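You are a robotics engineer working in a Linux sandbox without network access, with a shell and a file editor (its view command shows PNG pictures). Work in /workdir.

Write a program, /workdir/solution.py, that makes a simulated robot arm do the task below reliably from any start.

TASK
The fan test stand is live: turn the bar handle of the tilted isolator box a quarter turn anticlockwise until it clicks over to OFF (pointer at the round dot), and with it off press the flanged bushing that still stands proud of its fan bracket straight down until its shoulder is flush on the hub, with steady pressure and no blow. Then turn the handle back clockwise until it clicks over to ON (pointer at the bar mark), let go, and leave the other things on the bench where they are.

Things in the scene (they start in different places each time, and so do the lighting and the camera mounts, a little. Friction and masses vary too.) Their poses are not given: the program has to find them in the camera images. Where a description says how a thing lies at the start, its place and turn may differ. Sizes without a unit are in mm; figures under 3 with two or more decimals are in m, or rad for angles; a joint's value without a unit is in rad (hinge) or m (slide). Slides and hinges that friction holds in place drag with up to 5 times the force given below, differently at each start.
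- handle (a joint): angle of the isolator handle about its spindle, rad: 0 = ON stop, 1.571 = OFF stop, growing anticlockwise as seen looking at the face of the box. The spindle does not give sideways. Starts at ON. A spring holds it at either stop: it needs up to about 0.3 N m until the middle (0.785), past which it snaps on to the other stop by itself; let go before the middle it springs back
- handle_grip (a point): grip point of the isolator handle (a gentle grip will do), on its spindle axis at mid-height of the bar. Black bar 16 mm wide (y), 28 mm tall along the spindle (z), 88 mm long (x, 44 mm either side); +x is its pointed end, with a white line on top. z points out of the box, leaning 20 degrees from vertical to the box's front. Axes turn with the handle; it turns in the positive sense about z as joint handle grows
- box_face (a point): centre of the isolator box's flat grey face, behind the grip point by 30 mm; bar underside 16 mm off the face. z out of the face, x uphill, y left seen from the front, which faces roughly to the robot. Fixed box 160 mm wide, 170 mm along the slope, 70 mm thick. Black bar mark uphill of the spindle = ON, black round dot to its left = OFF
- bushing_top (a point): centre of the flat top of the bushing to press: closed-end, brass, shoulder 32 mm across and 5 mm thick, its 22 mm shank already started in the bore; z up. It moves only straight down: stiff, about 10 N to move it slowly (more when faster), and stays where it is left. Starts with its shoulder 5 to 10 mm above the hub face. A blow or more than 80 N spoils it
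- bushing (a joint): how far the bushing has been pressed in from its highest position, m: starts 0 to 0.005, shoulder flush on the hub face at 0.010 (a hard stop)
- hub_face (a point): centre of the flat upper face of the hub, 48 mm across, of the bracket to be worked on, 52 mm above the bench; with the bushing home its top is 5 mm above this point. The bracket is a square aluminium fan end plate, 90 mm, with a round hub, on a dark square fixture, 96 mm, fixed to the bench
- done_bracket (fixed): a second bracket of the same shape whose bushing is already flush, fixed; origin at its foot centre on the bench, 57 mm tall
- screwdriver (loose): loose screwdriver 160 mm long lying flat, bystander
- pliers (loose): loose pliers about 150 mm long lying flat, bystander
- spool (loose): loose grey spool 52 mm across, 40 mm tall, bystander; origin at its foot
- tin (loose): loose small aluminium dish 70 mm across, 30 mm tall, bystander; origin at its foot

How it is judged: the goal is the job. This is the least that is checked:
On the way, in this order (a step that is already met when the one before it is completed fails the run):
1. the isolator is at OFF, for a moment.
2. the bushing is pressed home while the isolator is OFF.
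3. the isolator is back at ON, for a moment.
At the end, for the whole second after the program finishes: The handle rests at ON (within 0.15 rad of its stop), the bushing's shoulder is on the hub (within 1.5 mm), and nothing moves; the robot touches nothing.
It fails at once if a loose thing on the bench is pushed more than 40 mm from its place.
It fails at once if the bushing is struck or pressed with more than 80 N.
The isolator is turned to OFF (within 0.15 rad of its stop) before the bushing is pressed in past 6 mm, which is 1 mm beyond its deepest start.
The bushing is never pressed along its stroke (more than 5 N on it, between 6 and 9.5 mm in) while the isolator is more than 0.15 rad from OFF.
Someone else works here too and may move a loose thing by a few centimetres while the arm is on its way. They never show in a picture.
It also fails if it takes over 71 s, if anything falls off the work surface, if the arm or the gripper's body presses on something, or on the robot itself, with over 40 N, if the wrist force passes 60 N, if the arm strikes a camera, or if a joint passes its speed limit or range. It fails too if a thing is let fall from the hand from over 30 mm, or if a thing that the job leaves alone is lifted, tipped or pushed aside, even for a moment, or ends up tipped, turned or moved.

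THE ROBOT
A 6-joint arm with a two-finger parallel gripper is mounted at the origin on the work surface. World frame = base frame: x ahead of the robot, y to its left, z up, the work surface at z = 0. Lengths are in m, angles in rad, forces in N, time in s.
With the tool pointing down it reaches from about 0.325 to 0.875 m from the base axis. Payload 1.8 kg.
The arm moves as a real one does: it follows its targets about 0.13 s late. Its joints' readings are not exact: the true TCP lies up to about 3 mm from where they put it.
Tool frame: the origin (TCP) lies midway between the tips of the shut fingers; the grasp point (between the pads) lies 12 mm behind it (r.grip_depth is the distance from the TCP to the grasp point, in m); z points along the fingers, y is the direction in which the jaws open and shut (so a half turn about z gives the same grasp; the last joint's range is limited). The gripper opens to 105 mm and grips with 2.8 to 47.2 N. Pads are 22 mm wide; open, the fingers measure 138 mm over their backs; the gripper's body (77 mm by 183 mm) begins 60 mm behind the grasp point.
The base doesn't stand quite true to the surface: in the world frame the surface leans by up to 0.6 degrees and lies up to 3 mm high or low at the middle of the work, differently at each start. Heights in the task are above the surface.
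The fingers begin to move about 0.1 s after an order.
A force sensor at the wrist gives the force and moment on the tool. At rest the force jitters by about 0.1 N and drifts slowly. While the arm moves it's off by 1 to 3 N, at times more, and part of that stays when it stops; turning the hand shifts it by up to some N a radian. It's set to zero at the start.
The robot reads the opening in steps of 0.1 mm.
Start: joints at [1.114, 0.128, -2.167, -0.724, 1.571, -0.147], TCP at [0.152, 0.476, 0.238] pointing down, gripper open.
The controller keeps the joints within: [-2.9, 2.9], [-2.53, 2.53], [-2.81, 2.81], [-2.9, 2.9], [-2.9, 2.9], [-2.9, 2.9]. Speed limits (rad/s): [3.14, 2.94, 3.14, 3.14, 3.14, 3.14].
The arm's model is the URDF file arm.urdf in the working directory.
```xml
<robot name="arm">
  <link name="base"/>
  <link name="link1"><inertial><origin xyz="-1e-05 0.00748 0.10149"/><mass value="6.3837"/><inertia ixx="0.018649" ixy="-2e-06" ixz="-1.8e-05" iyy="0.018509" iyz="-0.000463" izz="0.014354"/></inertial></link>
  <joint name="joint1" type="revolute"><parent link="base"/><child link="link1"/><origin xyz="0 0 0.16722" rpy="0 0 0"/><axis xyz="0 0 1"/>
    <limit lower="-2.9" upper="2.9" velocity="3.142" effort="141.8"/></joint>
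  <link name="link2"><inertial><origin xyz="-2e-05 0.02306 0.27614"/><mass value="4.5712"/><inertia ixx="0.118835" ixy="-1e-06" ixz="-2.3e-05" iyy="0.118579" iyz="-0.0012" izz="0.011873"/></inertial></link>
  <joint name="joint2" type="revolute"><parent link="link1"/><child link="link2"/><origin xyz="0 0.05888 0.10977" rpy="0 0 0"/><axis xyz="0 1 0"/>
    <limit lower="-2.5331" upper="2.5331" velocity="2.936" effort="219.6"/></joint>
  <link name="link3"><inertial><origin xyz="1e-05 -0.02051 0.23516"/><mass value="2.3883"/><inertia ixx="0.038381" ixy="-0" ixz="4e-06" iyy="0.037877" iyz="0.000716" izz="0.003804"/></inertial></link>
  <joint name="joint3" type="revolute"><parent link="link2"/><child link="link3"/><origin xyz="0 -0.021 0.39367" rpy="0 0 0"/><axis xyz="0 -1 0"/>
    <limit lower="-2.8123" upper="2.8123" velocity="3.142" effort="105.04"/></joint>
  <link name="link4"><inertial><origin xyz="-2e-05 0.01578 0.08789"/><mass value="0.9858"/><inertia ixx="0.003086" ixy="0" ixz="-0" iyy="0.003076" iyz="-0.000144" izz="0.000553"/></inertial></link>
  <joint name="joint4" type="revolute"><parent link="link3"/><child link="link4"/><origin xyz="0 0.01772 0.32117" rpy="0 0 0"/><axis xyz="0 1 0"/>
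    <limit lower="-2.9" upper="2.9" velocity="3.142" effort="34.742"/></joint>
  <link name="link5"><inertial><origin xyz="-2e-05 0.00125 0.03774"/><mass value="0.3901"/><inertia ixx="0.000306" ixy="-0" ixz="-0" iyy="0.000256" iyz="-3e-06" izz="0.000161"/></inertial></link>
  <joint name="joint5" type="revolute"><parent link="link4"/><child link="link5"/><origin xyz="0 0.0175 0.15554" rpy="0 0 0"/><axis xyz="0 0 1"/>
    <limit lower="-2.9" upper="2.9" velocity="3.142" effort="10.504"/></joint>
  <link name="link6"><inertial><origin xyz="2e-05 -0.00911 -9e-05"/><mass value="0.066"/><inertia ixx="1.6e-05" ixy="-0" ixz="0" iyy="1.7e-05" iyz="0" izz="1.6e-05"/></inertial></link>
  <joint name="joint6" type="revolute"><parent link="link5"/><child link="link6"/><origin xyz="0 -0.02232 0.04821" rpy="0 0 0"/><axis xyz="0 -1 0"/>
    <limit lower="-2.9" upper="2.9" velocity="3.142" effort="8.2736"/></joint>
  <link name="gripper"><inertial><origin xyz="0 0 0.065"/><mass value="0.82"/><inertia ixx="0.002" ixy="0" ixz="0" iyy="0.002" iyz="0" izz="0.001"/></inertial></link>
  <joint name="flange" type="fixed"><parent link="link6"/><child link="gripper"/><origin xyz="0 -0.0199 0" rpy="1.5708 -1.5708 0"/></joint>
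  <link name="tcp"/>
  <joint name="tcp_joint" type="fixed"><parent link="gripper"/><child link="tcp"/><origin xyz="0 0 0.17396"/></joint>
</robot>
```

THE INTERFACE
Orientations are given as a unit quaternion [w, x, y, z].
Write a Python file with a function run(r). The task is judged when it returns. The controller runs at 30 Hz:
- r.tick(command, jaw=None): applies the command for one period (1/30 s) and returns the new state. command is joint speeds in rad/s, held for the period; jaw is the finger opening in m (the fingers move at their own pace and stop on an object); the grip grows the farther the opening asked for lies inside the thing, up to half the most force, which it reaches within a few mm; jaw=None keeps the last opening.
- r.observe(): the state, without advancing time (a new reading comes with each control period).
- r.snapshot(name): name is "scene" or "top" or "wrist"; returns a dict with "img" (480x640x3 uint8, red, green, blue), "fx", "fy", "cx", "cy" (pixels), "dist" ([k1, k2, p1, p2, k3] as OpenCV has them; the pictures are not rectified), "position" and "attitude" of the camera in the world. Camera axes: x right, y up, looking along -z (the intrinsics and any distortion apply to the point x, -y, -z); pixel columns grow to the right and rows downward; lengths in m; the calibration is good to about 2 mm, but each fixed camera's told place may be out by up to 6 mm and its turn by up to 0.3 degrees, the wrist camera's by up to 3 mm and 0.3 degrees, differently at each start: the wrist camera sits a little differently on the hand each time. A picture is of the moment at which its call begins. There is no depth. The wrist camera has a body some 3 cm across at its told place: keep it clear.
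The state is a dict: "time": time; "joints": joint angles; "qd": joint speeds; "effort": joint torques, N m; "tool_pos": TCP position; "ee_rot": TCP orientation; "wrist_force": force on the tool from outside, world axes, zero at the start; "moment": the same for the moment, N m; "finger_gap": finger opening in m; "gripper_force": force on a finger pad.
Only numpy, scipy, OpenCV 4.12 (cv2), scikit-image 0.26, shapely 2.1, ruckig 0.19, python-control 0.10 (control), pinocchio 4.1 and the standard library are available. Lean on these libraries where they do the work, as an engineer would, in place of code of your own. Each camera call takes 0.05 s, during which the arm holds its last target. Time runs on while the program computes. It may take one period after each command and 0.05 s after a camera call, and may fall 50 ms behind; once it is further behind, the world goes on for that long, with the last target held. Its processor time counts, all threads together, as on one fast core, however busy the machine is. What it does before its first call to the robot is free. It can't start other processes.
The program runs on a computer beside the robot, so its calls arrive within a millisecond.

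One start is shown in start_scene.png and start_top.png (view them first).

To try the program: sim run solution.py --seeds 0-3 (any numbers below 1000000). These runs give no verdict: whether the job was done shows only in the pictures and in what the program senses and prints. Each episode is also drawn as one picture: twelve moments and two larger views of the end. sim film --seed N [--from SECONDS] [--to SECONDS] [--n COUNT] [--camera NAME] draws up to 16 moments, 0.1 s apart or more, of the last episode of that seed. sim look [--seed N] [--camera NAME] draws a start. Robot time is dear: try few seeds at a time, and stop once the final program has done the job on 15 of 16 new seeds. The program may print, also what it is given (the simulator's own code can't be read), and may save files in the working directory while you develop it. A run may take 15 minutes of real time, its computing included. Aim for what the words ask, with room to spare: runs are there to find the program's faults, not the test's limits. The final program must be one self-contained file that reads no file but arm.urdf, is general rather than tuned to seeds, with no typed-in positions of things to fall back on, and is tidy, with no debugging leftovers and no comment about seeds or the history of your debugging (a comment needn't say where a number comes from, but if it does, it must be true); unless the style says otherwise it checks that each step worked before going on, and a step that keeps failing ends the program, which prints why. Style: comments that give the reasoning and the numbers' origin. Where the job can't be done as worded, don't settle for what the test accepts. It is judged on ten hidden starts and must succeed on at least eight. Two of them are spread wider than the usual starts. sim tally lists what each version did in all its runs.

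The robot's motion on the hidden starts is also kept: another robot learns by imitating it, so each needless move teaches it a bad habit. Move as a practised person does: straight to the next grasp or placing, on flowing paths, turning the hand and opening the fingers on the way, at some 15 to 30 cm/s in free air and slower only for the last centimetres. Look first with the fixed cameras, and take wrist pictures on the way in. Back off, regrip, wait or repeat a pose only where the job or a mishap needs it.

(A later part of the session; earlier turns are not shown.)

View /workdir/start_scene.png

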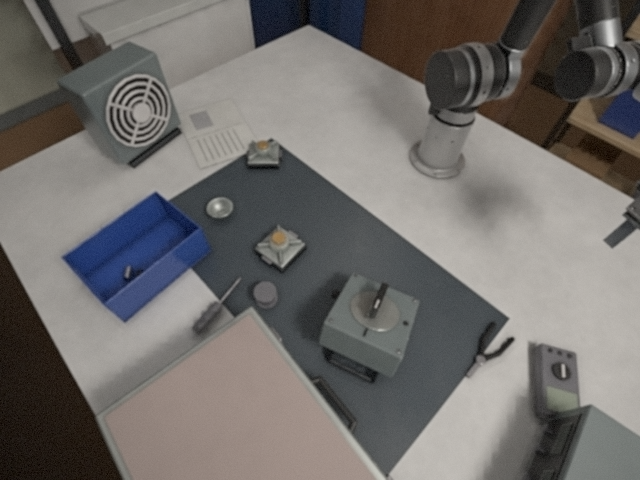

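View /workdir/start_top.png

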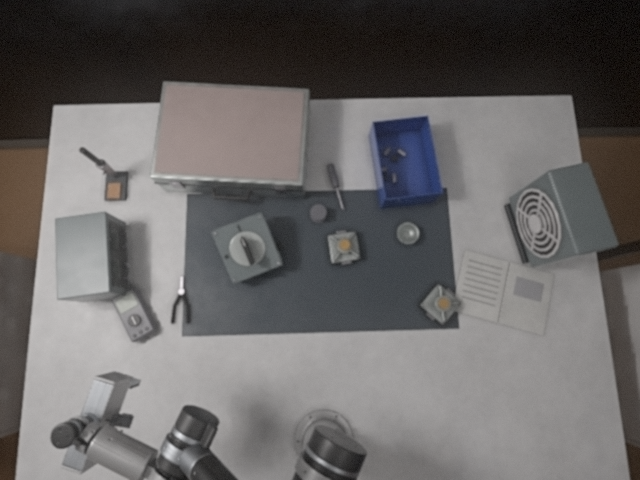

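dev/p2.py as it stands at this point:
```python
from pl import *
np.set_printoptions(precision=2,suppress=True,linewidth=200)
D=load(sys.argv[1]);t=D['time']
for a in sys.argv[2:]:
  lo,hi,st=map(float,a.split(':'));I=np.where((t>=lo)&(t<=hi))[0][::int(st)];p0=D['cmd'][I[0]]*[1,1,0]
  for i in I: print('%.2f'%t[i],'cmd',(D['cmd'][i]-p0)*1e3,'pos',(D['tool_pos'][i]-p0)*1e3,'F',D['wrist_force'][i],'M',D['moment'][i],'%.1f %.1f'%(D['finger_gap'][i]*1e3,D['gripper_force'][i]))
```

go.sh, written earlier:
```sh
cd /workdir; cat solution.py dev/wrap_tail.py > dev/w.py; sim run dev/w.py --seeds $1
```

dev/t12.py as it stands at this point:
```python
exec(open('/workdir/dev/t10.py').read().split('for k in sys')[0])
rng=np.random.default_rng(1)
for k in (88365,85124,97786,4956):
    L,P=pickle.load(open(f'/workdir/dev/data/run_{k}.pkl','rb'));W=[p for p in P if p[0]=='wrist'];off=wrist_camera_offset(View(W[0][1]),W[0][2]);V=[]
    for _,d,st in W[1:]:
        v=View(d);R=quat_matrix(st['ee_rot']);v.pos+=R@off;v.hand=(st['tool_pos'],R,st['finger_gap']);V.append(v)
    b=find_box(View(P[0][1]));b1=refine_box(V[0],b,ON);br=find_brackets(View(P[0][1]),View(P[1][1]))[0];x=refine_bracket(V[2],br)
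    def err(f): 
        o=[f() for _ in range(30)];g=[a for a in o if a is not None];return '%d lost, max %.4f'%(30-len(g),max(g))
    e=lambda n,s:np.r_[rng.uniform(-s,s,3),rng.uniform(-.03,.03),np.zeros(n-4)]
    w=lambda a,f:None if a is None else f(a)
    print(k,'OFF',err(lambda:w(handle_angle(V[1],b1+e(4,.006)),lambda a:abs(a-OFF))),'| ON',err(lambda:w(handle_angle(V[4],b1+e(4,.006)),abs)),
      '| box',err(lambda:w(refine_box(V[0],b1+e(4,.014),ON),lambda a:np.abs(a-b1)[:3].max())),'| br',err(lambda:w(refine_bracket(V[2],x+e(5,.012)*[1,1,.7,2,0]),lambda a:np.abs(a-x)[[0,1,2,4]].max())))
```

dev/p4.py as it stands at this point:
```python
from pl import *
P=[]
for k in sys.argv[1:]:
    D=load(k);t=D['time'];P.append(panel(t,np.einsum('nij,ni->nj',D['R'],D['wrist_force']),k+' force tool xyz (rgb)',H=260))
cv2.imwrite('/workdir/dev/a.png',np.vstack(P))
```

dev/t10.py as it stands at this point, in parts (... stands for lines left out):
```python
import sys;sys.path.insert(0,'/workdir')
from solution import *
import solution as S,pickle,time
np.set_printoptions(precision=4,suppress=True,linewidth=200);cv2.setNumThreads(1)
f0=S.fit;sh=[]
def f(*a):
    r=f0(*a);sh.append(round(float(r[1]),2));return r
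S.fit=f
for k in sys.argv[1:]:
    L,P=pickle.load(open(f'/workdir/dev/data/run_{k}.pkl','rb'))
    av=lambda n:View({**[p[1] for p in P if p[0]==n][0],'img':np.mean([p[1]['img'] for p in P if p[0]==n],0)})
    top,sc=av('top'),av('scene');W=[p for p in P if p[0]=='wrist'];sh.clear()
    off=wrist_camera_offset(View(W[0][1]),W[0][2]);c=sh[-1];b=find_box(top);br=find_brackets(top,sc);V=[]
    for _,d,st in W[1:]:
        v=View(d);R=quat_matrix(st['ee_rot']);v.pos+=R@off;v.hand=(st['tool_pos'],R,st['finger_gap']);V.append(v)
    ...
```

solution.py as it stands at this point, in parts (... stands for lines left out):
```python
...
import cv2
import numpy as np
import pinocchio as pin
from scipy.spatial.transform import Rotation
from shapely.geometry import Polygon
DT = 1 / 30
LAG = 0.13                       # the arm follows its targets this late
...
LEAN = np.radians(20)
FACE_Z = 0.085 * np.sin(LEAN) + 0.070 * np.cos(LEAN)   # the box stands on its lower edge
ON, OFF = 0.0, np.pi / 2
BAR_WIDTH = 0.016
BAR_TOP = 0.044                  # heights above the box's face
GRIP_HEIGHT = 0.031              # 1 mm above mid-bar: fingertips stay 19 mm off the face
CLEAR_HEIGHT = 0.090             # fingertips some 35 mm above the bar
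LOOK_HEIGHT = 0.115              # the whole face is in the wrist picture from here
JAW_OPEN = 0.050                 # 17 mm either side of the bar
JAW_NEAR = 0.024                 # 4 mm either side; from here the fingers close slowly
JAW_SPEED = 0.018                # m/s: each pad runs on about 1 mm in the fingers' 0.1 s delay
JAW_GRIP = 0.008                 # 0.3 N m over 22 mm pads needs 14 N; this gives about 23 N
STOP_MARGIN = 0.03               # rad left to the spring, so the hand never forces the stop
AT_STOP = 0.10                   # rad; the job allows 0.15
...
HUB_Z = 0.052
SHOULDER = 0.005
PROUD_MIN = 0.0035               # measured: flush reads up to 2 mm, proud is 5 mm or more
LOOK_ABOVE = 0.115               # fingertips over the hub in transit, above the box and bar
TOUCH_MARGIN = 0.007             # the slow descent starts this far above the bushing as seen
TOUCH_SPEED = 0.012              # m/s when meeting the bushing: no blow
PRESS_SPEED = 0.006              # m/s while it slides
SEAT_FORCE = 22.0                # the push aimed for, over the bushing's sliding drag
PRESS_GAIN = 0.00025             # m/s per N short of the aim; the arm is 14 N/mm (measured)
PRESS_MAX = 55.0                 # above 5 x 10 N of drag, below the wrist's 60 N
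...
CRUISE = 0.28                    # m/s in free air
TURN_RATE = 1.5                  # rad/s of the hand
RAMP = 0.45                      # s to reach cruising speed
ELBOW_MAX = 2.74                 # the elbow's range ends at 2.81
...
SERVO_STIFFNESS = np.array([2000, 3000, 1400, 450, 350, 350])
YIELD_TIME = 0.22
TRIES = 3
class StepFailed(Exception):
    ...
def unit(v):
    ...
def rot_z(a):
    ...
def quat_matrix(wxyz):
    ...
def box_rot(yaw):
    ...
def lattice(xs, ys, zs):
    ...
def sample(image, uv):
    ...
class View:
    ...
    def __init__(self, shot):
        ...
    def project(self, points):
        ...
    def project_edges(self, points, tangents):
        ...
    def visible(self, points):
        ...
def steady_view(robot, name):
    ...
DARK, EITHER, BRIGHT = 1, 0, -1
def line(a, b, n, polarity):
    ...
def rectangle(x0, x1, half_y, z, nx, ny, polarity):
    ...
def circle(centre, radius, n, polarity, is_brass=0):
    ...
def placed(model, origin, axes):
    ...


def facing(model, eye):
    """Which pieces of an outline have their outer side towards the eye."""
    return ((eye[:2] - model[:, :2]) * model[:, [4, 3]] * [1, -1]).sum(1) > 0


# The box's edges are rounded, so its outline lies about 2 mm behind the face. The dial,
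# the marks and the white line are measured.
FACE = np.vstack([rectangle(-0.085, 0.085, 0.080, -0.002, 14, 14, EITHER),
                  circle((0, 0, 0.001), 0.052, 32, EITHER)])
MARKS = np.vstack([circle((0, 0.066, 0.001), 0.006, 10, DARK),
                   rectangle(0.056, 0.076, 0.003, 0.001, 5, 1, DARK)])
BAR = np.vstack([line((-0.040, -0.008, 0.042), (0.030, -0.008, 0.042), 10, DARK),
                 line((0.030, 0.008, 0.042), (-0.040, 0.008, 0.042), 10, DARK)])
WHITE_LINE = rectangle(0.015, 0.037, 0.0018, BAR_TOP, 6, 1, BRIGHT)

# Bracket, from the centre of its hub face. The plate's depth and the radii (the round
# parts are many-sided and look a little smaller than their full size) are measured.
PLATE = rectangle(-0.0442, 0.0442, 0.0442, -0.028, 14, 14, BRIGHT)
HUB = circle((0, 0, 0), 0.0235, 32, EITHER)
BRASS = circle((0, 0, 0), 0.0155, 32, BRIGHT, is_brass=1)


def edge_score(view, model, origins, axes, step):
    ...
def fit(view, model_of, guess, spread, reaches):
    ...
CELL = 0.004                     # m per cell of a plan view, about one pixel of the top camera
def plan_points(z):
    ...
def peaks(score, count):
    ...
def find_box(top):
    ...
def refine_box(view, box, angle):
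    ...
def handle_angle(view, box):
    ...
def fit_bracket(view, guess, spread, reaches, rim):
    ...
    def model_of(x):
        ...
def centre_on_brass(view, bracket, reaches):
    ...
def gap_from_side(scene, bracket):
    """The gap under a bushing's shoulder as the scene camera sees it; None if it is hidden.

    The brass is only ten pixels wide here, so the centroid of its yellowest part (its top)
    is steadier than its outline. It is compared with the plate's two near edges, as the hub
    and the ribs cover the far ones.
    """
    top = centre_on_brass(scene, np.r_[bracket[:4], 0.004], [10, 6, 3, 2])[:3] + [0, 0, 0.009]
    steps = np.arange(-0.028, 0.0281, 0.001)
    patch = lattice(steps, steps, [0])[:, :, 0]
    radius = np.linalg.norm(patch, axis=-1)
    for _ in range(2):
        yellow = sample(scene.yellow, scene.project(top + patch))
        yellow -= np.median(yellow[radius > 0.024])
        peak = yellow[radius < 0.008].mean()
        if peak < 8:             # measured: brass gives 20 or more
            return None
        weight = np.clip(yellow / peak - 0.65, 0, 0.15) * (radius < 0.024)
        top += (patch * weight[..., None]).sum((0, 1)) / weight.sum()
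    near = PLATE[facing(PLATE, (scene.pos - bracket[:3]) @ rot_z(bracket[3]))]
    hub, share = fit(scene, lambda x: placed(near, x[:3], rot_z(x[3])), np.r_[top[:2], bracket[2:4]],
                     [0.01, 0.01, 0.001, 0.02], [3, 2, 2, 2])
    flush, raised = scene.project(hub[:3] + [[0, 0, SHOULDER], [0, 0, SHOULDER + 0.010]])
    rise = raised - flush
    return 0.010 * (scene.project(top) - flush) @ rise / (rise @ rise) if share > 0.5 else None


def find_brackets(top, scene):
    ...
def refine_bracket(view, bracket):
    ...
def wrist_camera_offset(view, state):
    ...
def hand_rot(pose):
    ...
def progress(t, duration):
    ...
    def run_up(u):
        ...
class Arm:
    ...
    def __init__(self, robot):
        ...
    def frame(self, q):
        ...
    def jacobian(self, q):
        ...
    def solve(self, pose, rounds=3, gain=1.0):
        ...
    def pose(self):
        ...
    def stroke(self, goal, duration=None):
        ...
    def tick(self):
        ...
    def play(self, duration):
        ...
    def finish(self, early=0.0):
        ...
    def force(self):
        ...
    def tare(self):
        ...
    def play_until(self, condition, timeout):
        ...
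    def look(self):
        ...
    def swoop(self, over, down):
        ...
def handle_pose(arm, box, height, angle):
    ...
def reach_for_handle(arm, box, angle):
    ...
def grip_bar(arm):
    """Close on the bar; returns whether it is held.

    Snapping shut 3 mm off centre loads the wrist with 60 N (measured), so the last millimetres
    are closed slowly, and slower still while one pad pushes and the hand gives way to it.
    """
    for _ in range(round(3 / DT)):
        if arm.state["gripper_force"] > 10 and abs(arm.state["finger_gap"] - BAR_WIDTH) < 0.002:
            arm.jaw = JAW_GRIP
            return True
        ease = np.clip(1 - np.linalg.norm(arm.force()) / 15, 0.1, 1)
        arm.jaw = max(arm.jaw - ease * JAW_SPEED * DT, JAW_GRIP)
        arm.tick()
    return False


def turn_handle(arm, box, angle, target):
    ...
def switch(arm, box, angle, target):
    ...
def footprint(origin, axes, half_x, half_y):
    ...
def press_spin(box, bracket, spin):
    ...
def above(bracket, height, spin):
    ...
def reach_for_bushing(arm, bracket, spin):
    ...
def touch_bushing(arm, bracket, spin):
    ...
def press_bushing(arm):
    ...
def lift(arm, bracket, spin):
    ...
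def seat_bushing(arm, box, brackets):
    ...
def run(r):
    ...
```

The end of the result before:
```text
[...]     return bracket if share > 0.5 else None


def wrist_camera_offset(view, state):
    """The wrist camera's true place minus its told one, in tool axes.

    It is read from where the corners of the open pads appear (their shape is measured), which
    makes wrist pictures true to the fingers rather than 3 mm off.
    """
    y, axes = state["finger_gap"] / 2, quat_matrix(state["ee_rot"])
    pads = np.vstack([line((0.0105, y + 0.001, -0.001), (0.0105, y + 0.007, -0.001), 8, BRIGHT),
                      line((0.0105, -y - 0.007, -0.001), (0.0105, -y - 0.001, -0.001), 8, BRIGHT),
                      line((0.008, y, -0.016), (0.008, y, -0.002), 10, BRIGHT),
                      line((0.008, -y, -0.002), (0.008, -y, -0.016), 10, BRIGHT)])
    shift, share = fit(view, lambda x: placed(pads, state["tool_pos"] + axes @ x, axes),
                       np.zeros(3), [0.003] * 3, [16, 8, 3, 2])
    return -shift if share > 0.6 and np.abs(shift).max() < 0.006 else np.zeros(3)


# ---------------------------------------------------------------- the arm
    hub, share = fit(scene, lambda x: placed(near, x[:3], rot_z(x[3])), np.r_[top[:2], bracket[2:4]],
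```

```bash
cd /workdir; cat > dev/t14.py <<'E'
exec(open('/workdir/dev/t10.py').read().split('for k in sys')[0])
ims=[]
def f(v,m,*a):
    x,s=f0(v,m,*a);im=cv2.resize(np.clip(cur[:,:,::-1]*1.7,0,255).astype('u1'),None,fx=8,fy=8,interpolation=cv2.INTER_CUBIC)
    for u in v.project(m(x)[:,:3]):cv2.circle(im,tuple(np.rint(u*8+3.5).astype(int)),2,(0,0,255),-1)
    ims.append(np.hstack([im[300*8:365*8,150*8:206*8],im[300*8:365*8,488*8:544*8]]));print(x,s);return x,s
S.fit=f
for k in (36433,27712,5669):
    L,P=pickle.load(open(f'/workdir/dev/data/run_{k}.pkl','rb'));W=[p for p in P if p[0]=='wrist'];cur=W[0][1]['img'];wrist_camera_offset(View(W[0][1]),W[0][2])
d=pickle.load(open('dev/data/s17.pkl','rb'));cur=d['wrist']['img'];wrist_camera_offset(View(d['wrist']),d['state'])
cv2.imwrite('dev/b.png',np.vstack([np.hstack(ims[:2]),np.hstack(ims[2:])]))
S.fit=f0
L,P=pickle.load(open(f'/workdir/dev/data/run_38835.pkl','rb'));b=find_box(View(P[0][1]))+[.0012,-.0076,-.0026,0]
for o in L[::2]:
    q=(o[0]['tool_pos']-b[:3])@box_rot(b[3])
    if np.hypot(*q[:2])>.01 and np.abs(q[:2]).max()<.11 and q[2]<.075: print('%.2f'%o[0]['time'],(q*1e3).round(),o[0]['finger_gap'])
E
python dev/t14.py; python dev/p4.py 36433 38835; cd dev; python p2.py 36433 3.0:6.2:4 14.6:17:4
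```

View /workdir/dev/b.png

View /workdir/dev/a.png

```text
[-0.0005 -0.0007  0.0015] 0.75
[-0.002  -0.0003  0.0002] 0.75
[-0.0017 -0.0016  0.0003] 0.9722222222222222
[ 0.0015 -0.0006 -0.0011] 0.75
6.70 [ 23. -22.  73.] 0.000882
6.77 [ 32. -36.  68.] 0.000504
6.83 [ 40. -52.  63.] 0.000504
6.90 [ 50. -68.  58.] 0.000504
6.97 [ 61. -82.  55.] 0.000504
7.03 [ 72. -97.  51.] 0.000504
11.55 [  77. -101.   62.] 0.050022
11.62 [ 68. -86.  69.] 0.050022
3.02 cmd [  0.    0.  136.1] pos [ -3.86  -1.21 153.88] F [ 1.31 -0.34  1.18] M [-0.05  0.26 -0.02] 50.0 0.0
3.15 cmd [  3.92   0.64 121.22] pos [ -0.06  -0.48 137.39] F [1.5  0.14 0.87] M [-0.06  0.26 -0.02] 50.0 0.0
3.28 cmd [  6.96   1.43 112.08] pos [  3.33   0.15 121.75] F [1.69 0.41 1.04] M [-0.09  0.27 -0.02] 50.0 0.0
3.42 cmd [  8.01   1.72 109.1 ] pos [  6.28   0.72 112.2 ] F [1.78 0.58 0.74] M [-0.06  0.25 -0.02] 50.0 0.0
3.55 cmd [  8.05   1.73 108.97] pos [  8.15   1.08 109.96] F [ 1.35 -0.15  0.27] M [-0.05  0.25 -0.01] 38.2 0.0
3.68 cmd [  8.02   1.73 108.94] pos [  8.89   1.22 110.56] F [1.42 0.07 0.7 ] M [-0.05  0.25 -0.01] 25.1 0.0
3.82 cmd [  7.97   1.69 108.87] pos [  9.05   1.26 110.66] F [1.4  0.19 0.33] M [-0.05  0.26 -0.01] 22.8 0.0
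3.95 cmd [  7.9    1.65 108.76] pos [  9.1    1.26 110.68] F [1.23 0.08 0.58] M [-0.06  0.25 -0.02] 20.5 0.0
4.08 cmd [  7.85   1.6  108.69] pos [  8.92   1.22 110.08] F [ 1.48 -0.07  0.65] M [-0.06  0.26 -0.02] 18.1 0.0
4.22 cmd [  7.85   1.91 108.85] pos [  8.73   1.58 109.7 ] F [-1.77  9.54  5.1 ] M [1.75 0.62 0.77] 16.0 17.0
4.35 cmd [  7.68   3.4  109.36] pos [  8.74   1.61 109.72] F [-1.03  6.73  1.91] M [1.28 0.71 0.66] 16.0 23.6
4.48 cmd [  7.35   4.41 109.42] pos [  8.72   1.67 109.72] F [-0.69  4.8   2.28] M [0.99 0.57 0.19] 15.9 23.6
4.62 cmd [  7.11   5.08 109.47] pos [  8.7    1.76 109.72] F [-1.46  2.75  2.36] M [0.69 0.59 0.03] 15.9 23.6
4.75 cmd [  6.85   5.61 109.5 ] pos [  8.67   1.89 109.72] F [-1.16  2.55  2.33] M [ 0.56  0.68 -0.11] 15.9 23.6
4.88 cmd [  6.71   5.63 109.48] pos [  8.59   2.06 109.72] F [-0.9  -2.22  2.35] M [-0.33  0.63 -0.45] 15.9 23.6
5.02 cmd [  6.49   5.36 109.3 ] pos [  8.5    2.17 109.69] F [-4.33 -2.27  3.07] M [-0.21  1.14 -0.27] 15.9 23.6
5.15 cmd [  6.05   5.19 109.04] pos [  8.41   2.26 109.64] F [-7.28 -2.85  4.92] M [-0.25  1.72 -0.08] 16.0 23.6
5.28 cmd [  5.28   5.07 108.59] pos [  8.32   2.35 109.61] F [-12.29  -2.56   5.68] M [-0.44  2.34  0.05] 16.0 23.6
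5.42 cmd [  4.09   4.9  107.78] pos [  8.21   2.42 109.55] F [-16.08  -4.99   7.32] M [-0.79  2.95  0.08] 16.0 23.6
5.55 cmd [  2.56   4.54 106.69] pos [  8.08   2.43 109.49] F [-16.1   -5.91   7.95] M [-0.85  2.95  0.08] 16.0 23.6
5.68 cmd [  1.75   4.12 106.29] pos [  7.88   2.41 109.43] F [-7.46 -3.35  7.65] M [-0.42  1.39  0.08] 15.9 23.6
5.82 cmd [  1.66   3.94 106.62] pos [  7.79   2.38 109.41] F [-3.94 -3.02  7.59] M [-0.27  0.66  0.05] 15.9 23.6
5.95 cmd [  4.15   3.08 107.54] pos [  7.68   2.4  109.3 ] F [-0.06  0.48 -0.1 ] M [-0.02  0.28  0.01] 18.1 0.0
6.13 cmd [  7.98   1.75 108.99] pos [  7.48   1.88 109.16] F [0.23 0.09 0.42] M [-0.06  0.24  0.01] 46.4 0.0
14.60 cmd [  0.     0.   107.68] pos [ -1.18  -2.62 107.33] F [ 0.13  0.2  -0.03] M [-0.07  0.24  0.01] 47.9 0.0
14.73 cmd [  0.     0.   107.68] pos [  0.13  -0.99 108.07] F [-0.2   0.46  0.3 ] M [-0.06  0.24  0.  ] 28.1 0.0
14.87 cmd [  0.03   0.01 107.71] pos [  0.39  -0.27 108.39] F [-0.07  0.61  0.15] M [-0.05  0.24 -0.01] 23.9 0.0
15.00 cmd [  0.03   0.03 107.72] pos [  0.54   0.04 108.55] F [-0.16  0.73  0.48] M [-0.07  0.24 -0.01] 21.7 0.0
15.13 cmd [  0.05   0.07 107.74] pos [  0.64   0.13 108.61] F [-0.14  0.57  0.14] M [-0.06  0.22 -0.03] 19.3 0.0
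15.27 cmd [ -0.25   0.01 107.48] pos [  0.33   0.08 108.39] F [-19.22  -5.16   6.06] M [-0.95  3.42  0.04] 17.0 8.6
15.40 cmd [ -2.79  -0.53 105.53] pos [  0.01  -0.01 108.2 ] F [-35.95 -10.39  11.94] M [-1.8   6.18 -0.01] 15.9 23.7
15.53 cmd [ -5.23  -1.18 103.78] pos [ -0.15  -0.05 108.18] F [-19.13  -6.23   9.77] M [-1.06  3.29  0.06] 15.9 23.6
15.67 cmd [ -5.85  -1.47 103.69] pos [ -0.19  -0.09 108.2 ] F [-6.69 -1.35  8.37] M [-0.44  1.33  0.2 ] 15.9 23.6
15.80 cmd [ -5.48  -1.39 104.54] pos [ -0.1   -0.09 108.27] F [-0.5  -0.08  6.2 ] M [-0.14  0.32  0.33] 16.0 23.7
15.93 cmd [ -4.59  -1.21 105.73] pos [  0.04  -0.13 108.34] F [7.52 1.8  2.72] M [ 0.03 -0.75  0.32] 16.0 23.7
16.07 cmd [ -3.27  -1.05 106.99] pos [  0.18  -0.19 108.47] F [16.1   3.25 -5.07] M [ 0.12 -1.73  0.22] 16.0 23.7
16.20 cmd [ -1.58  -1.21 108.11] pos [  0.34  -0.29 108.58] F [ 24.85   3.67 -10.93] M [ 0.18 -2.67  0.01] 16.0 23.7
16.33 cmd [  0.29  -1.68 108.97] pos [  0.59  -0.41 108.66] F [ 20.65   0.83 -11.55] M [-0.   -1.82 -0.14] 16.0 23.7
16.47 cmd [  1.21  -2.43 108.81] pos [  0.85  -0.55 108.74] F [ 13.94  -0.66 -12.99] M [-0.26 -0.67 -0.25] 16.0 23.7
16.60 cmd [  1.37  -3.37 107.8 ] pos [  1.04  -0.73 108.79] F [ 11.38  -1.45 -12.94] M [-0.35 -0.13 -0.29] 16.0 23.7
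16.73 cmd [  1.28  -4.27 106.57] pos [  1.16  -0.91 108.83] F [  9.92  -2.11 -13.72] M [-0.3   0.11 -0.23] 16.0 23.8
16.87 cmd [  1.05  -5.17 105.29] pos [  1.26  -1.03 108.74] F [ 3.48 -3.52 -2.98] M [-0.25  0.57 -0.15] 16.0 23.8
17.00 cmd [  0.88  -4.32 105.7 ] pos [  1.3   -1.08 108.71] F [-0.06 -3.35  1.34] M [-0.15  0.93 -0.09] 16.0 23.8
```

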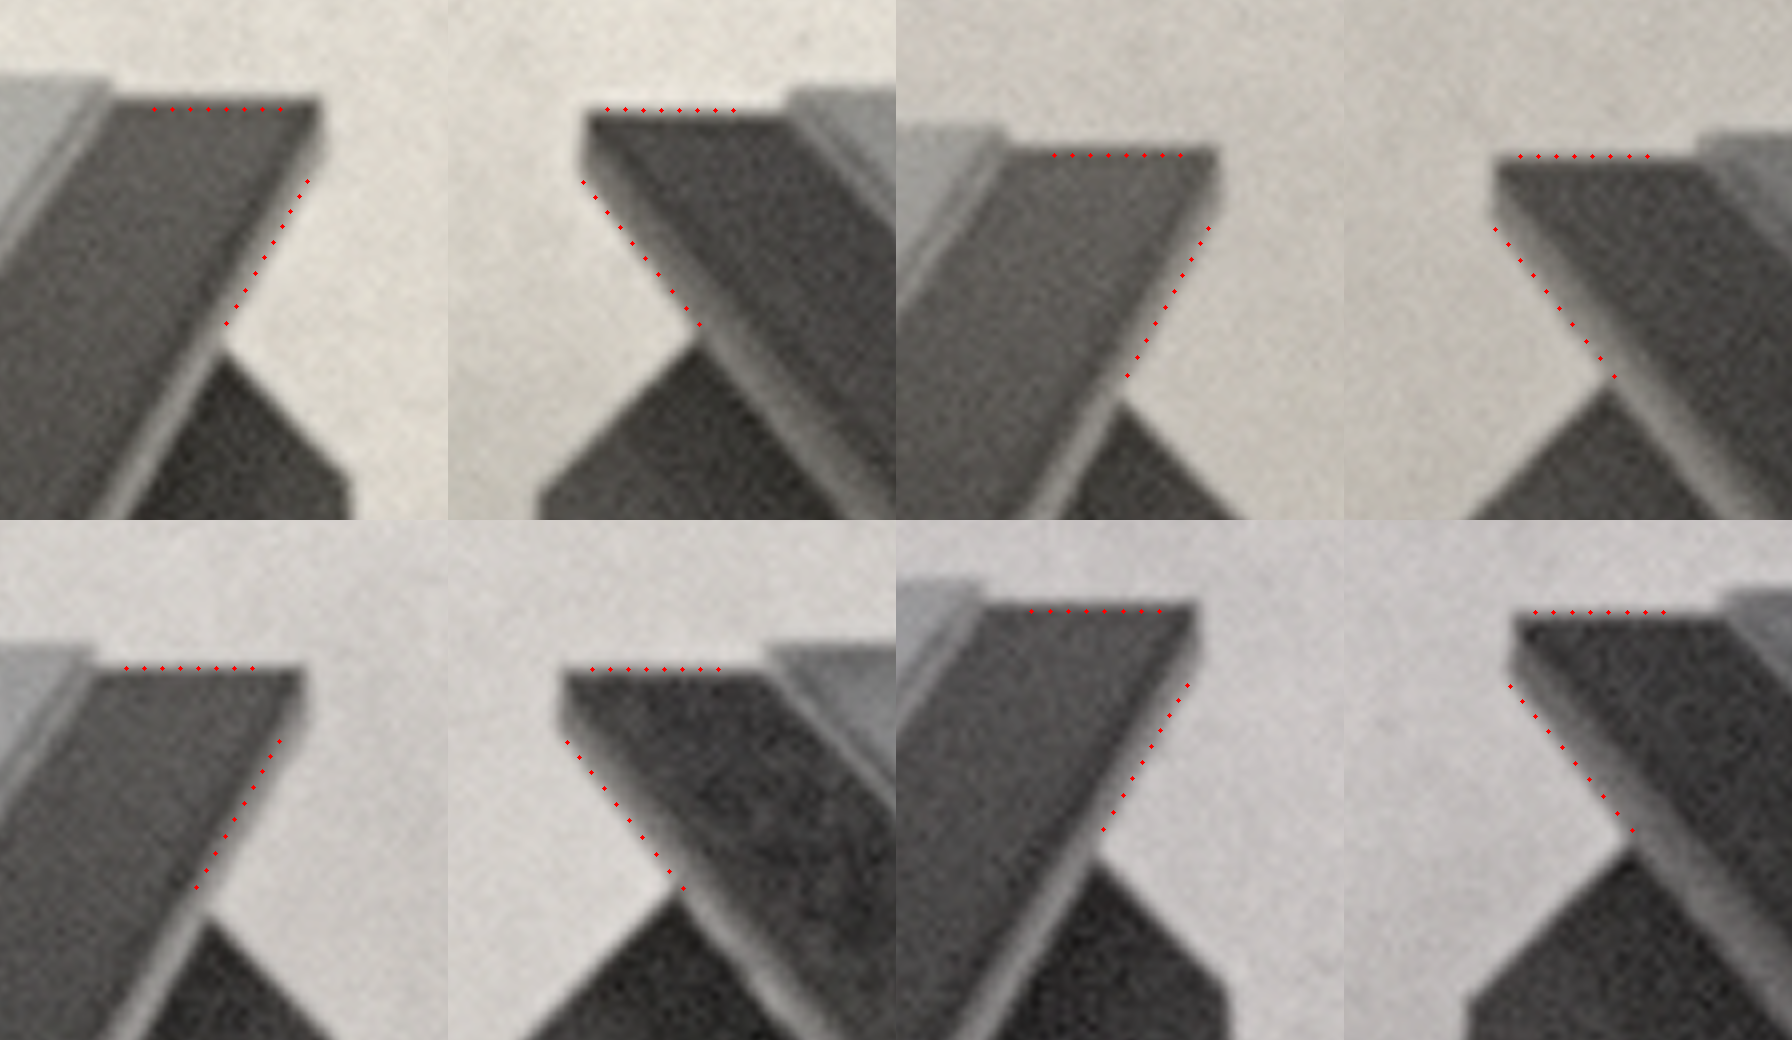

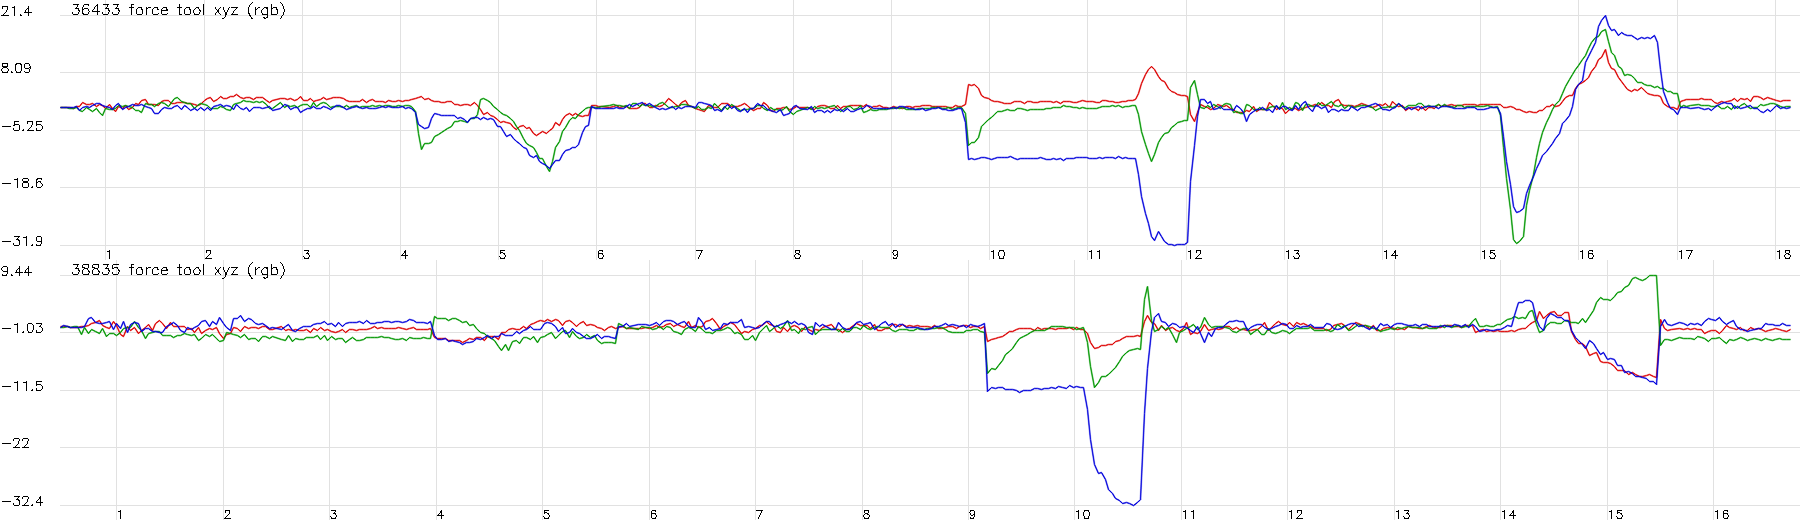

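```bash
cd /workdir; cat > dev/ed.py <<'E'
s=open('solution.py').read()
def rep(a,b):
    global s
    assert s.count(a)==1,a
    s=s.replace(a,b)
rep('''        if arm.state["gripper_force"] > 10 and abs(arm.state["finger_gap"] - BAR_WIDTH) < 0.002:
            arm.jaw = JAW_GRIP
            return True
        ease = np.clip(1 - np.linalg.norm(arm.force()) / 15, 0.1, 1)
''','''        load, pad = np.linalg.norm(arm.force()), arm.state["gripper_force"]
        # One pad alone loads the wrist with twice the pad reading; two pads cancel out.
        if pad > max(8, load) and abs(arm.state["finger_gap"] - BAR_WIDTH) < 0.002:
            arm.jaw = JAW_GRIP
            return True
        ease = np.clip(1 - load / 15, 0.1, 1)
''')
rep('''    hub, share = fit(scene, lambda x: placed(near, x[:3], rot_z(x[3])), np.r_[top[:2], bracket[2:4]],
                     [0.01,''','''    hub, share = fit(scene, lambda x: placed(near, x[:3], rot_z(x[3])),
                     np.r_[top[:2], bracket[2:4]], [0.01,''')
rep('''# Bracket, from the centre of its hub face. The plate's depth and the radii (the round
# parts are many-sided and look a little smaller than their full size) are measured.''','''# Bracket, from the centre of its hub face. All measured: with their bevelled edges the
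# parts look a little smaller than their full sizes.''')
rep("# the whole face is in the wrist picture from here","# the whole face fits in the wrist picture from here")
rep("# The box's edges are rounded, so its outline lies about 2 mm behind the face. The dial,","# The box's and the bar's edges are rounded, so their outlines lie about 2 mm low. The dial,")
open('solution.py','w').write(s)
E
python dev/ed.py; sh dev/go.sh 201; cp dev/data/run_36433.pkl dev/data/run_1.pkl; cat solution.py dev/fault.py dev/wrap_tail.py > dev/wf.py; sim run dev/wf.py --seeds 16; python dev/p4.py 36433 15411
```

View /workdir/dev/a.png

```text
seed 201: ran (19.67 s, 0.07 s of it while the program computed)
  peaks (forces smoothed over 0.04 s; joint_speed as a share of its limit): {'wrist_N': 36.32, 'joint_speed': 0.43}
  printed:
    handle at 1.56 rad
    bushing seen 11.6 mm proud, pressed 10.2 mm
    handle at -0.00 rad
    Done: bushing home, isolator back ON.
    log 36433
seed 201 drawn, picture: /workdir/pics/film_41_201.png
1 run
seed 16: ran (22.1 s)
  peaks (forces smoothed over 0.04 s; joint_speed as a share of its limit): {'wrist_N': 42.05, 'joint_speed': 0.43}
  printed:
    handle at 1.57 rad
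    bushing seen 8.1 mm proud, pressed 6.6 mm
    handle at -0.00 rad
    Done: bushing home, isolator back ON.
    log 15411
seed 16 drawn, picture: /workdir/pics/film_42_16.png
1 run
```

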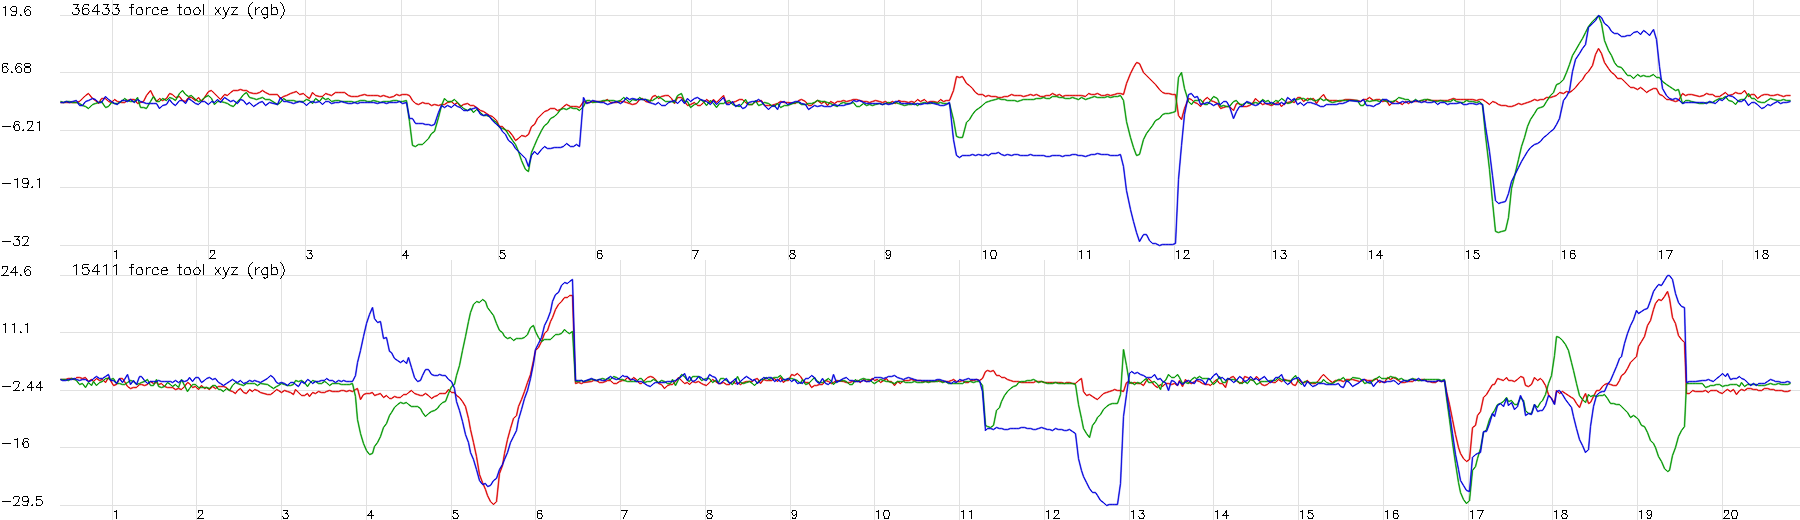

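```bash
cd /workdir; awk 'length>100' solution.py; md5sum solution.py; sim run solution.py --seeds 300-307
```

```text
20e5a7b83393b577ca053defbaed569e  solution.py
seed 300: ran (20.69 s, 0.09 s of it while the program computed)
  peaks (forces smoothed over 0.04 s; joint_speed as a share of its limit): {'wrist_N': 29.95, 'joint_speed': 0.43}
  printed:
    handle at 1.57 rad
    bushing seen 5.9 mm proud, pressed 5.5 mm
    handle at -0.00 rad
    Done: bushing home, isolator back ON.
seed 301: ran (20.57 s, 0.07 s of it while the program computed)
  peaks (forces smoothed over 0.04 s; joint_speed as a share of its limit): {'wrist_N': 32.28, 'joint_speed': 0.43}
  printed:
    handle at 1.57 rad
    bushing seen 7.5 mm proud, pressed 6.9 mm
    handle at -0.00 rad
    Done: bushing home, isolator back ON.
seed 302: ran (19.43 s)
  peaks (forces smoothed over 0.04 s; joint_speed as a share of its limit): {'wrist_N': 33.29, 'joint_speed': 0.43}
  printed:
    handle at 1.57 rad
    bushing seen 11.6 mm proud, pressed 9.4 mm
    handle at -0.00 rad
    Done: bushing home, isolator back ON.
seed 303: ran (21.77 s, 0.07 s of it while the program computed)
  peaks (forces smoothed over 0.04 s; joint_speed as a share of its limit): {'wrist_N': 32.34, 'joint_speed': 0.43}
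  printed:
    handle at 1.56 rad
    bushing seen 8.5 mm proud, pressed 7.4 mm
    handle at -0.00 rad
    Done: bushing home, isolator back ON.
seed 304: ran (18.78 s, 0.08 s of it while the program computed)
  peaks (forces smoothed over 0.04 s; joint_speed as a share of its limit): {'wrist_N': 33.45, 'joint_speed': 0.43}
  printed:
    handle at 1.57 rad
    bushing seen 14.9 mm proud, pressed 10.0 mm
    handle at -0.00 rad
    Done: bushing home, isolator back ON.
seed 305: ran (20.43 s, 0.1 s of it while the program computed)
  peaks (forces smoothed over 0.04 s; joint_speed as a share of its limit): {'wrist_N': 32.25, 'joint_speed': 0.43}
  printed:
    handle at 1.57 rad
    bushing seen 10.5 mm proud, pressed 10.3 mm
    handle at -0.00 rad
    Done: bushing home, isolator back ON.
seed 306: ran (21.07 s, 0.11 s of it while the program computed)
  peaks (forces smoothed over 0.04 s; joint_speed as a share of its limit): {'wrist_N': 30.96, 'joint_speed': 0.43}
  printed:
    handle at 1.57 rad
    bushing seen 11.2 mm proud, pressed 9.6 mm
    handle at -0.01 rad
    Done: bushing home, isolator back ON.
seed 307: ran (21.29 s, 0.06 s of it while the program computed)
  peaks (forces smoothed over 0.04 s; joint_speed as a share of its limit): {'wrist_N': 36.3, 'joint_speed': 0.43}
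  printed:
    handle at 1.56 rad
    bushing seen 13.1 mm proud, pressed 9.8 mm
    handle at -0.00 rad
    Done: bushing home, isolator back ON.
seed 300 drawn, picture: /workdir/pics/film_50_300.png
seed 301 drawn, picture: /workdir/pics/film_50_301.png
seed 302 drawn, picture: /workdir/pics/film_50_302.png
seed 303 drawn, picture: /workdir/pics/film_50_303.png
seed 304 drawn, picture: /workdir/pics/film_50_304.png
seed 305 drawn, picture: /workdir/pics/film_50_305.png
seed 306 drawn, picture: /workdir/pics/film_50_306.png
seed 307 drawn, picture: /workdir/pics/film_50_307.png
8 run
```

```bash
cd /workdir; sim run solution.py --seeds 308-315 | grep -v drawn; ls pics/*_30[0-7].png pics/*_3[01][0-9].png | sort -u | wc -l
python - <<'E'
import cv2,glob,numpy as np
ims=[]
for s in range(300,316):
    im=cv2.imread(sorted(glob.glob(f'/workdir/pics/film_*_{s}.png'))[-1]);ims.append(cv2.resize(im[675:],None,fx=.5,fy=.5,interpolation=cv2.INTER_AREA))
ims+=[ims[0]*0]*2
cv2.imwrite('/workdir/dev/a.png',np.vstack([np.hstack(ims[j:j+3]) for j in range(0,18,3)]))
E
sim film --seed 304 --from 7.5 --to 12.5 --n 12 --camera wrist
```

View /workdir/dev/a.png

```text
seed 308: ran (19.65 s, 0.05 s of it while the program computed)
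  peaks (forces smoothed over 0.04 s; joint_speed as a share of its limit): {'wrist_N': 33.5, 'joint_speed': 0.43}
  printed:
    handle at 1.56 rad
    bushing seen 7.4 mm proud, pressed 7.9 mm
    handle at 0.00 rad
    Done: bushing home, isolator back ON.
seed 309: ran (19.12 s, 0.06 s of it while the program computed)
  peaks (forces smoothed over 0.04 s; joint_speed as a share of its limit): {'wrist_N': 33.1, 'joint_speed': 0.43}
  printed:
    handle at 1.56 rad
    bushing seen 8.5 mm proud, pressed 7.2 mm
    handle at -0.00 rad
    Done: bushing home, isolator back ON.
seed 310: ran (18.71 s, 0.07 s of it while the program computed)
  peaks (forces smoothed over 0.04 s; joint_speed as a share of its limit): {'wrist_N': 32.57, 'joint_speed': 0.43}
  printed:
    handle at 1.57 rad
    bushing seen 8.8 mm proud, pressed 8.7 mm
    handle at -0.00 rad
    Done: bushing home, isolator back ON.
seed 311: ran (18.6 s)
  peaks (forces smoothed over 0.04 s; joint_speed as a share of its limit): {'wrist_N': 32.18, 'joint_speed': 0.43}
  printed:
    handle at 1.56 rad
    bushing seen 10.5 mm proud, pressed 9.6 mm
    handle at -0.01 rad
    Done: bushing home, isolator back ON.
seed 312: ran (20.04 s, 0.11 s of it while the program computed)
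  peaks (forces smoothed over 0.04 s; joint_speed as a share of its limit): {'wrist_N': 39.88, 'joint_speed': 0.43}
  printed:
    handle at 1.58 rad
    bushing seen 8.2 mm proud, pressed 8.7 mm
    handle at -0.00 rad
    Done: bushing home, isolator back ON.
seed 313: ran (19.87 s, 0.07 s of it while the program computed)
  peaks (forces smoothed over 0.04 s; joint_speed as a share of its limit): {'wrist_N': 29.8, 'joint_speed': 0.43}
  printed:
    handle at 1.56 rad
    bushing seen 6.1 mm proud, pressed 5.4 mm
    handle at -0.00 rad
    Done: bushing home, isolator back ON.
seed 314: ran (20.17 s, 0.07 s of it while the program computed)
  peaks (forces smoothed over 0.04 s; joint_speed as a share of its limit): {'wrist_N': 39.68, 'joint_speed': 0.43}
  printed:
    handle at 1.57 rad
    bushing seen 7.6 mm proud, pressed 6.2 mm
    handle at -0.01 rad
    Done: bushing home, isolator back ON.
seed 315: ran (18.92 s, 0.08 s of it while the program computed)
  peaks (forces smoothed over 0.04 s; joint_speed as a share of its limit): {'wrist_N': 31.59, 'joint_speed': 0.43}
  printed:
    handle at 1.57 rad
    bushing seen 9.1 mm proud, pressed 9.0 mm
    handle at -0.00 rad
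    Done: bushing home, isolator back ON.
8 run
16
picture: /workdir/pics/part_0_304.png
```

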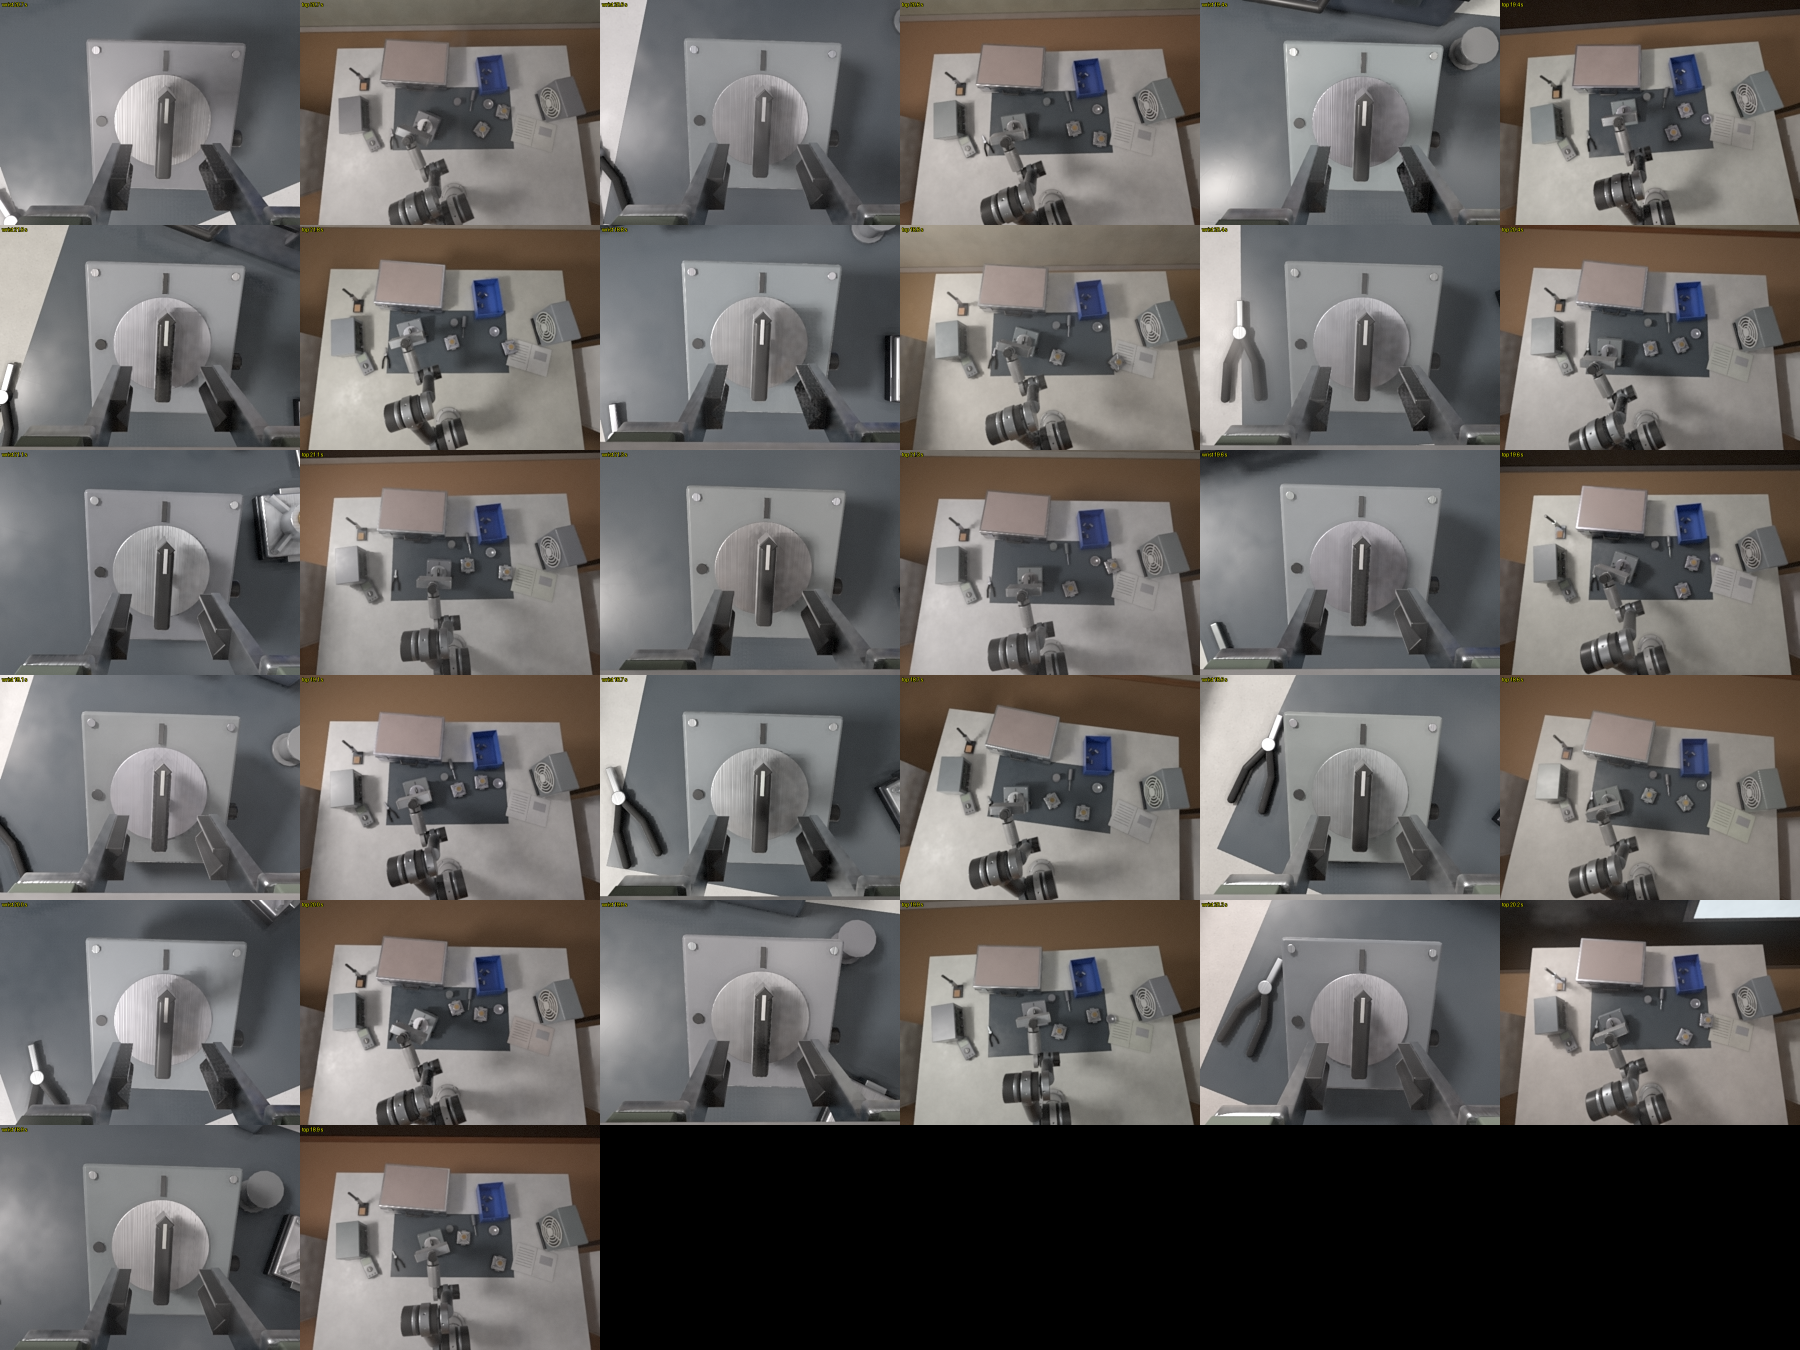

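View /workdir/pics/part_0_304.png

```bash
cd /workdir; sim tally | tail -40; md5sum solution.py; grep -n -i -E 'seed|debug|open\(|pickle' solution.py; rm -rf __pycache__
```

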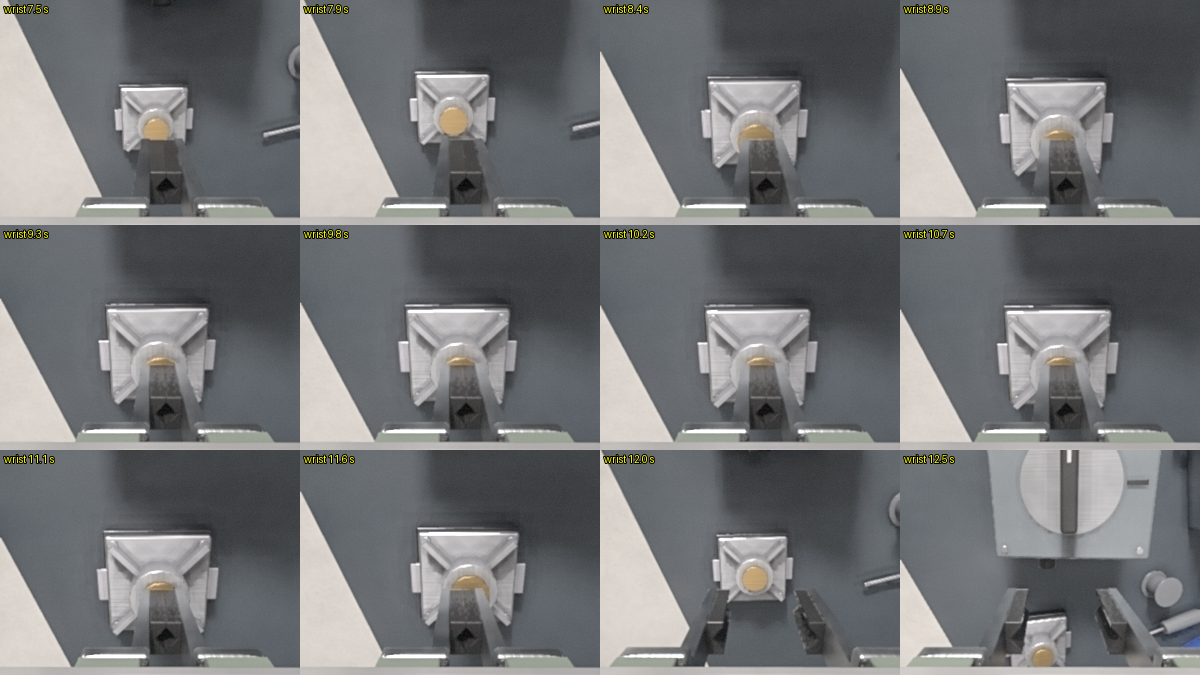

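```text
versions 1-3: 22 runs
version 4, dev/w.py: 1 runs, on seeds 5; peak wrist force 60 N, highest fall 0 mm, largest shift of a thing to be left alone 0 mm
version 5, dev/w.py: 1 runs, on seeds 5; peak wrist force 28 N, highest fall 0 mm, largest shift of a thing to be left alone 0 mm
version 6, dev/w.py: 4 runs, on seeds 5,12-13,18; peak wrist force 32 N, highest fall 0 mm, largest shift of a thing to be left alone 0 mm
version 7, dev/wf.py: 1 runs, on seeds 0; peak wrist force 53 N, highest fall 0 mm, largest shift of a thing to be left alone 0 mm
version 8, dev/wf.py: 1 runs, on seeds 16; peak wrist force 41 N, highest fall 0 mm, largest shift of a thing to be left alone 0 mm
version 9, dev/wf.py: 1 runs, on seeds 16; peak wrist force 62 N, highest fall 0 mm, largest shift of a thing to be left alone 0 mm
version 10, dev/wf.py: 1 runs, on seeds 16; peak wrist force 58 N, highest fall 0 mm, largest shift of a thing to be left alone 0 mm
version 11, dev/w.py: 4 runs, on seeds 100-103; peak wrist force 34 N, highest fall 0 mm, largest shift of a thing to be left alone 0 mm
version 12, dev/w.py: 4 runs, on seeds 200-203; peak wrist force 39 N, highest fall 0 mm, largest shift of a thing to be left alone 0 mm
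version 13, dev/w.py: 1 runs, on seeds 201; peak wrist force 36 N, highest fall 0 mm, largest shift of a thing to be left alone 0 mm
version 14, dev/wf.py: 1 runs, on seeds 16; peak wrist force 42 N, highest fall 0 mm, largest shift of a thing to be left alone 0 mm
version 15, solution.py as it stands: 16 runs, on seeds 300-315; peak wrist force 40 N, highest fall 0 mm, largest shift of a thing to be left alone 0 mm
20e5a7b83393b577ca053defbaed569e  solution.py
```

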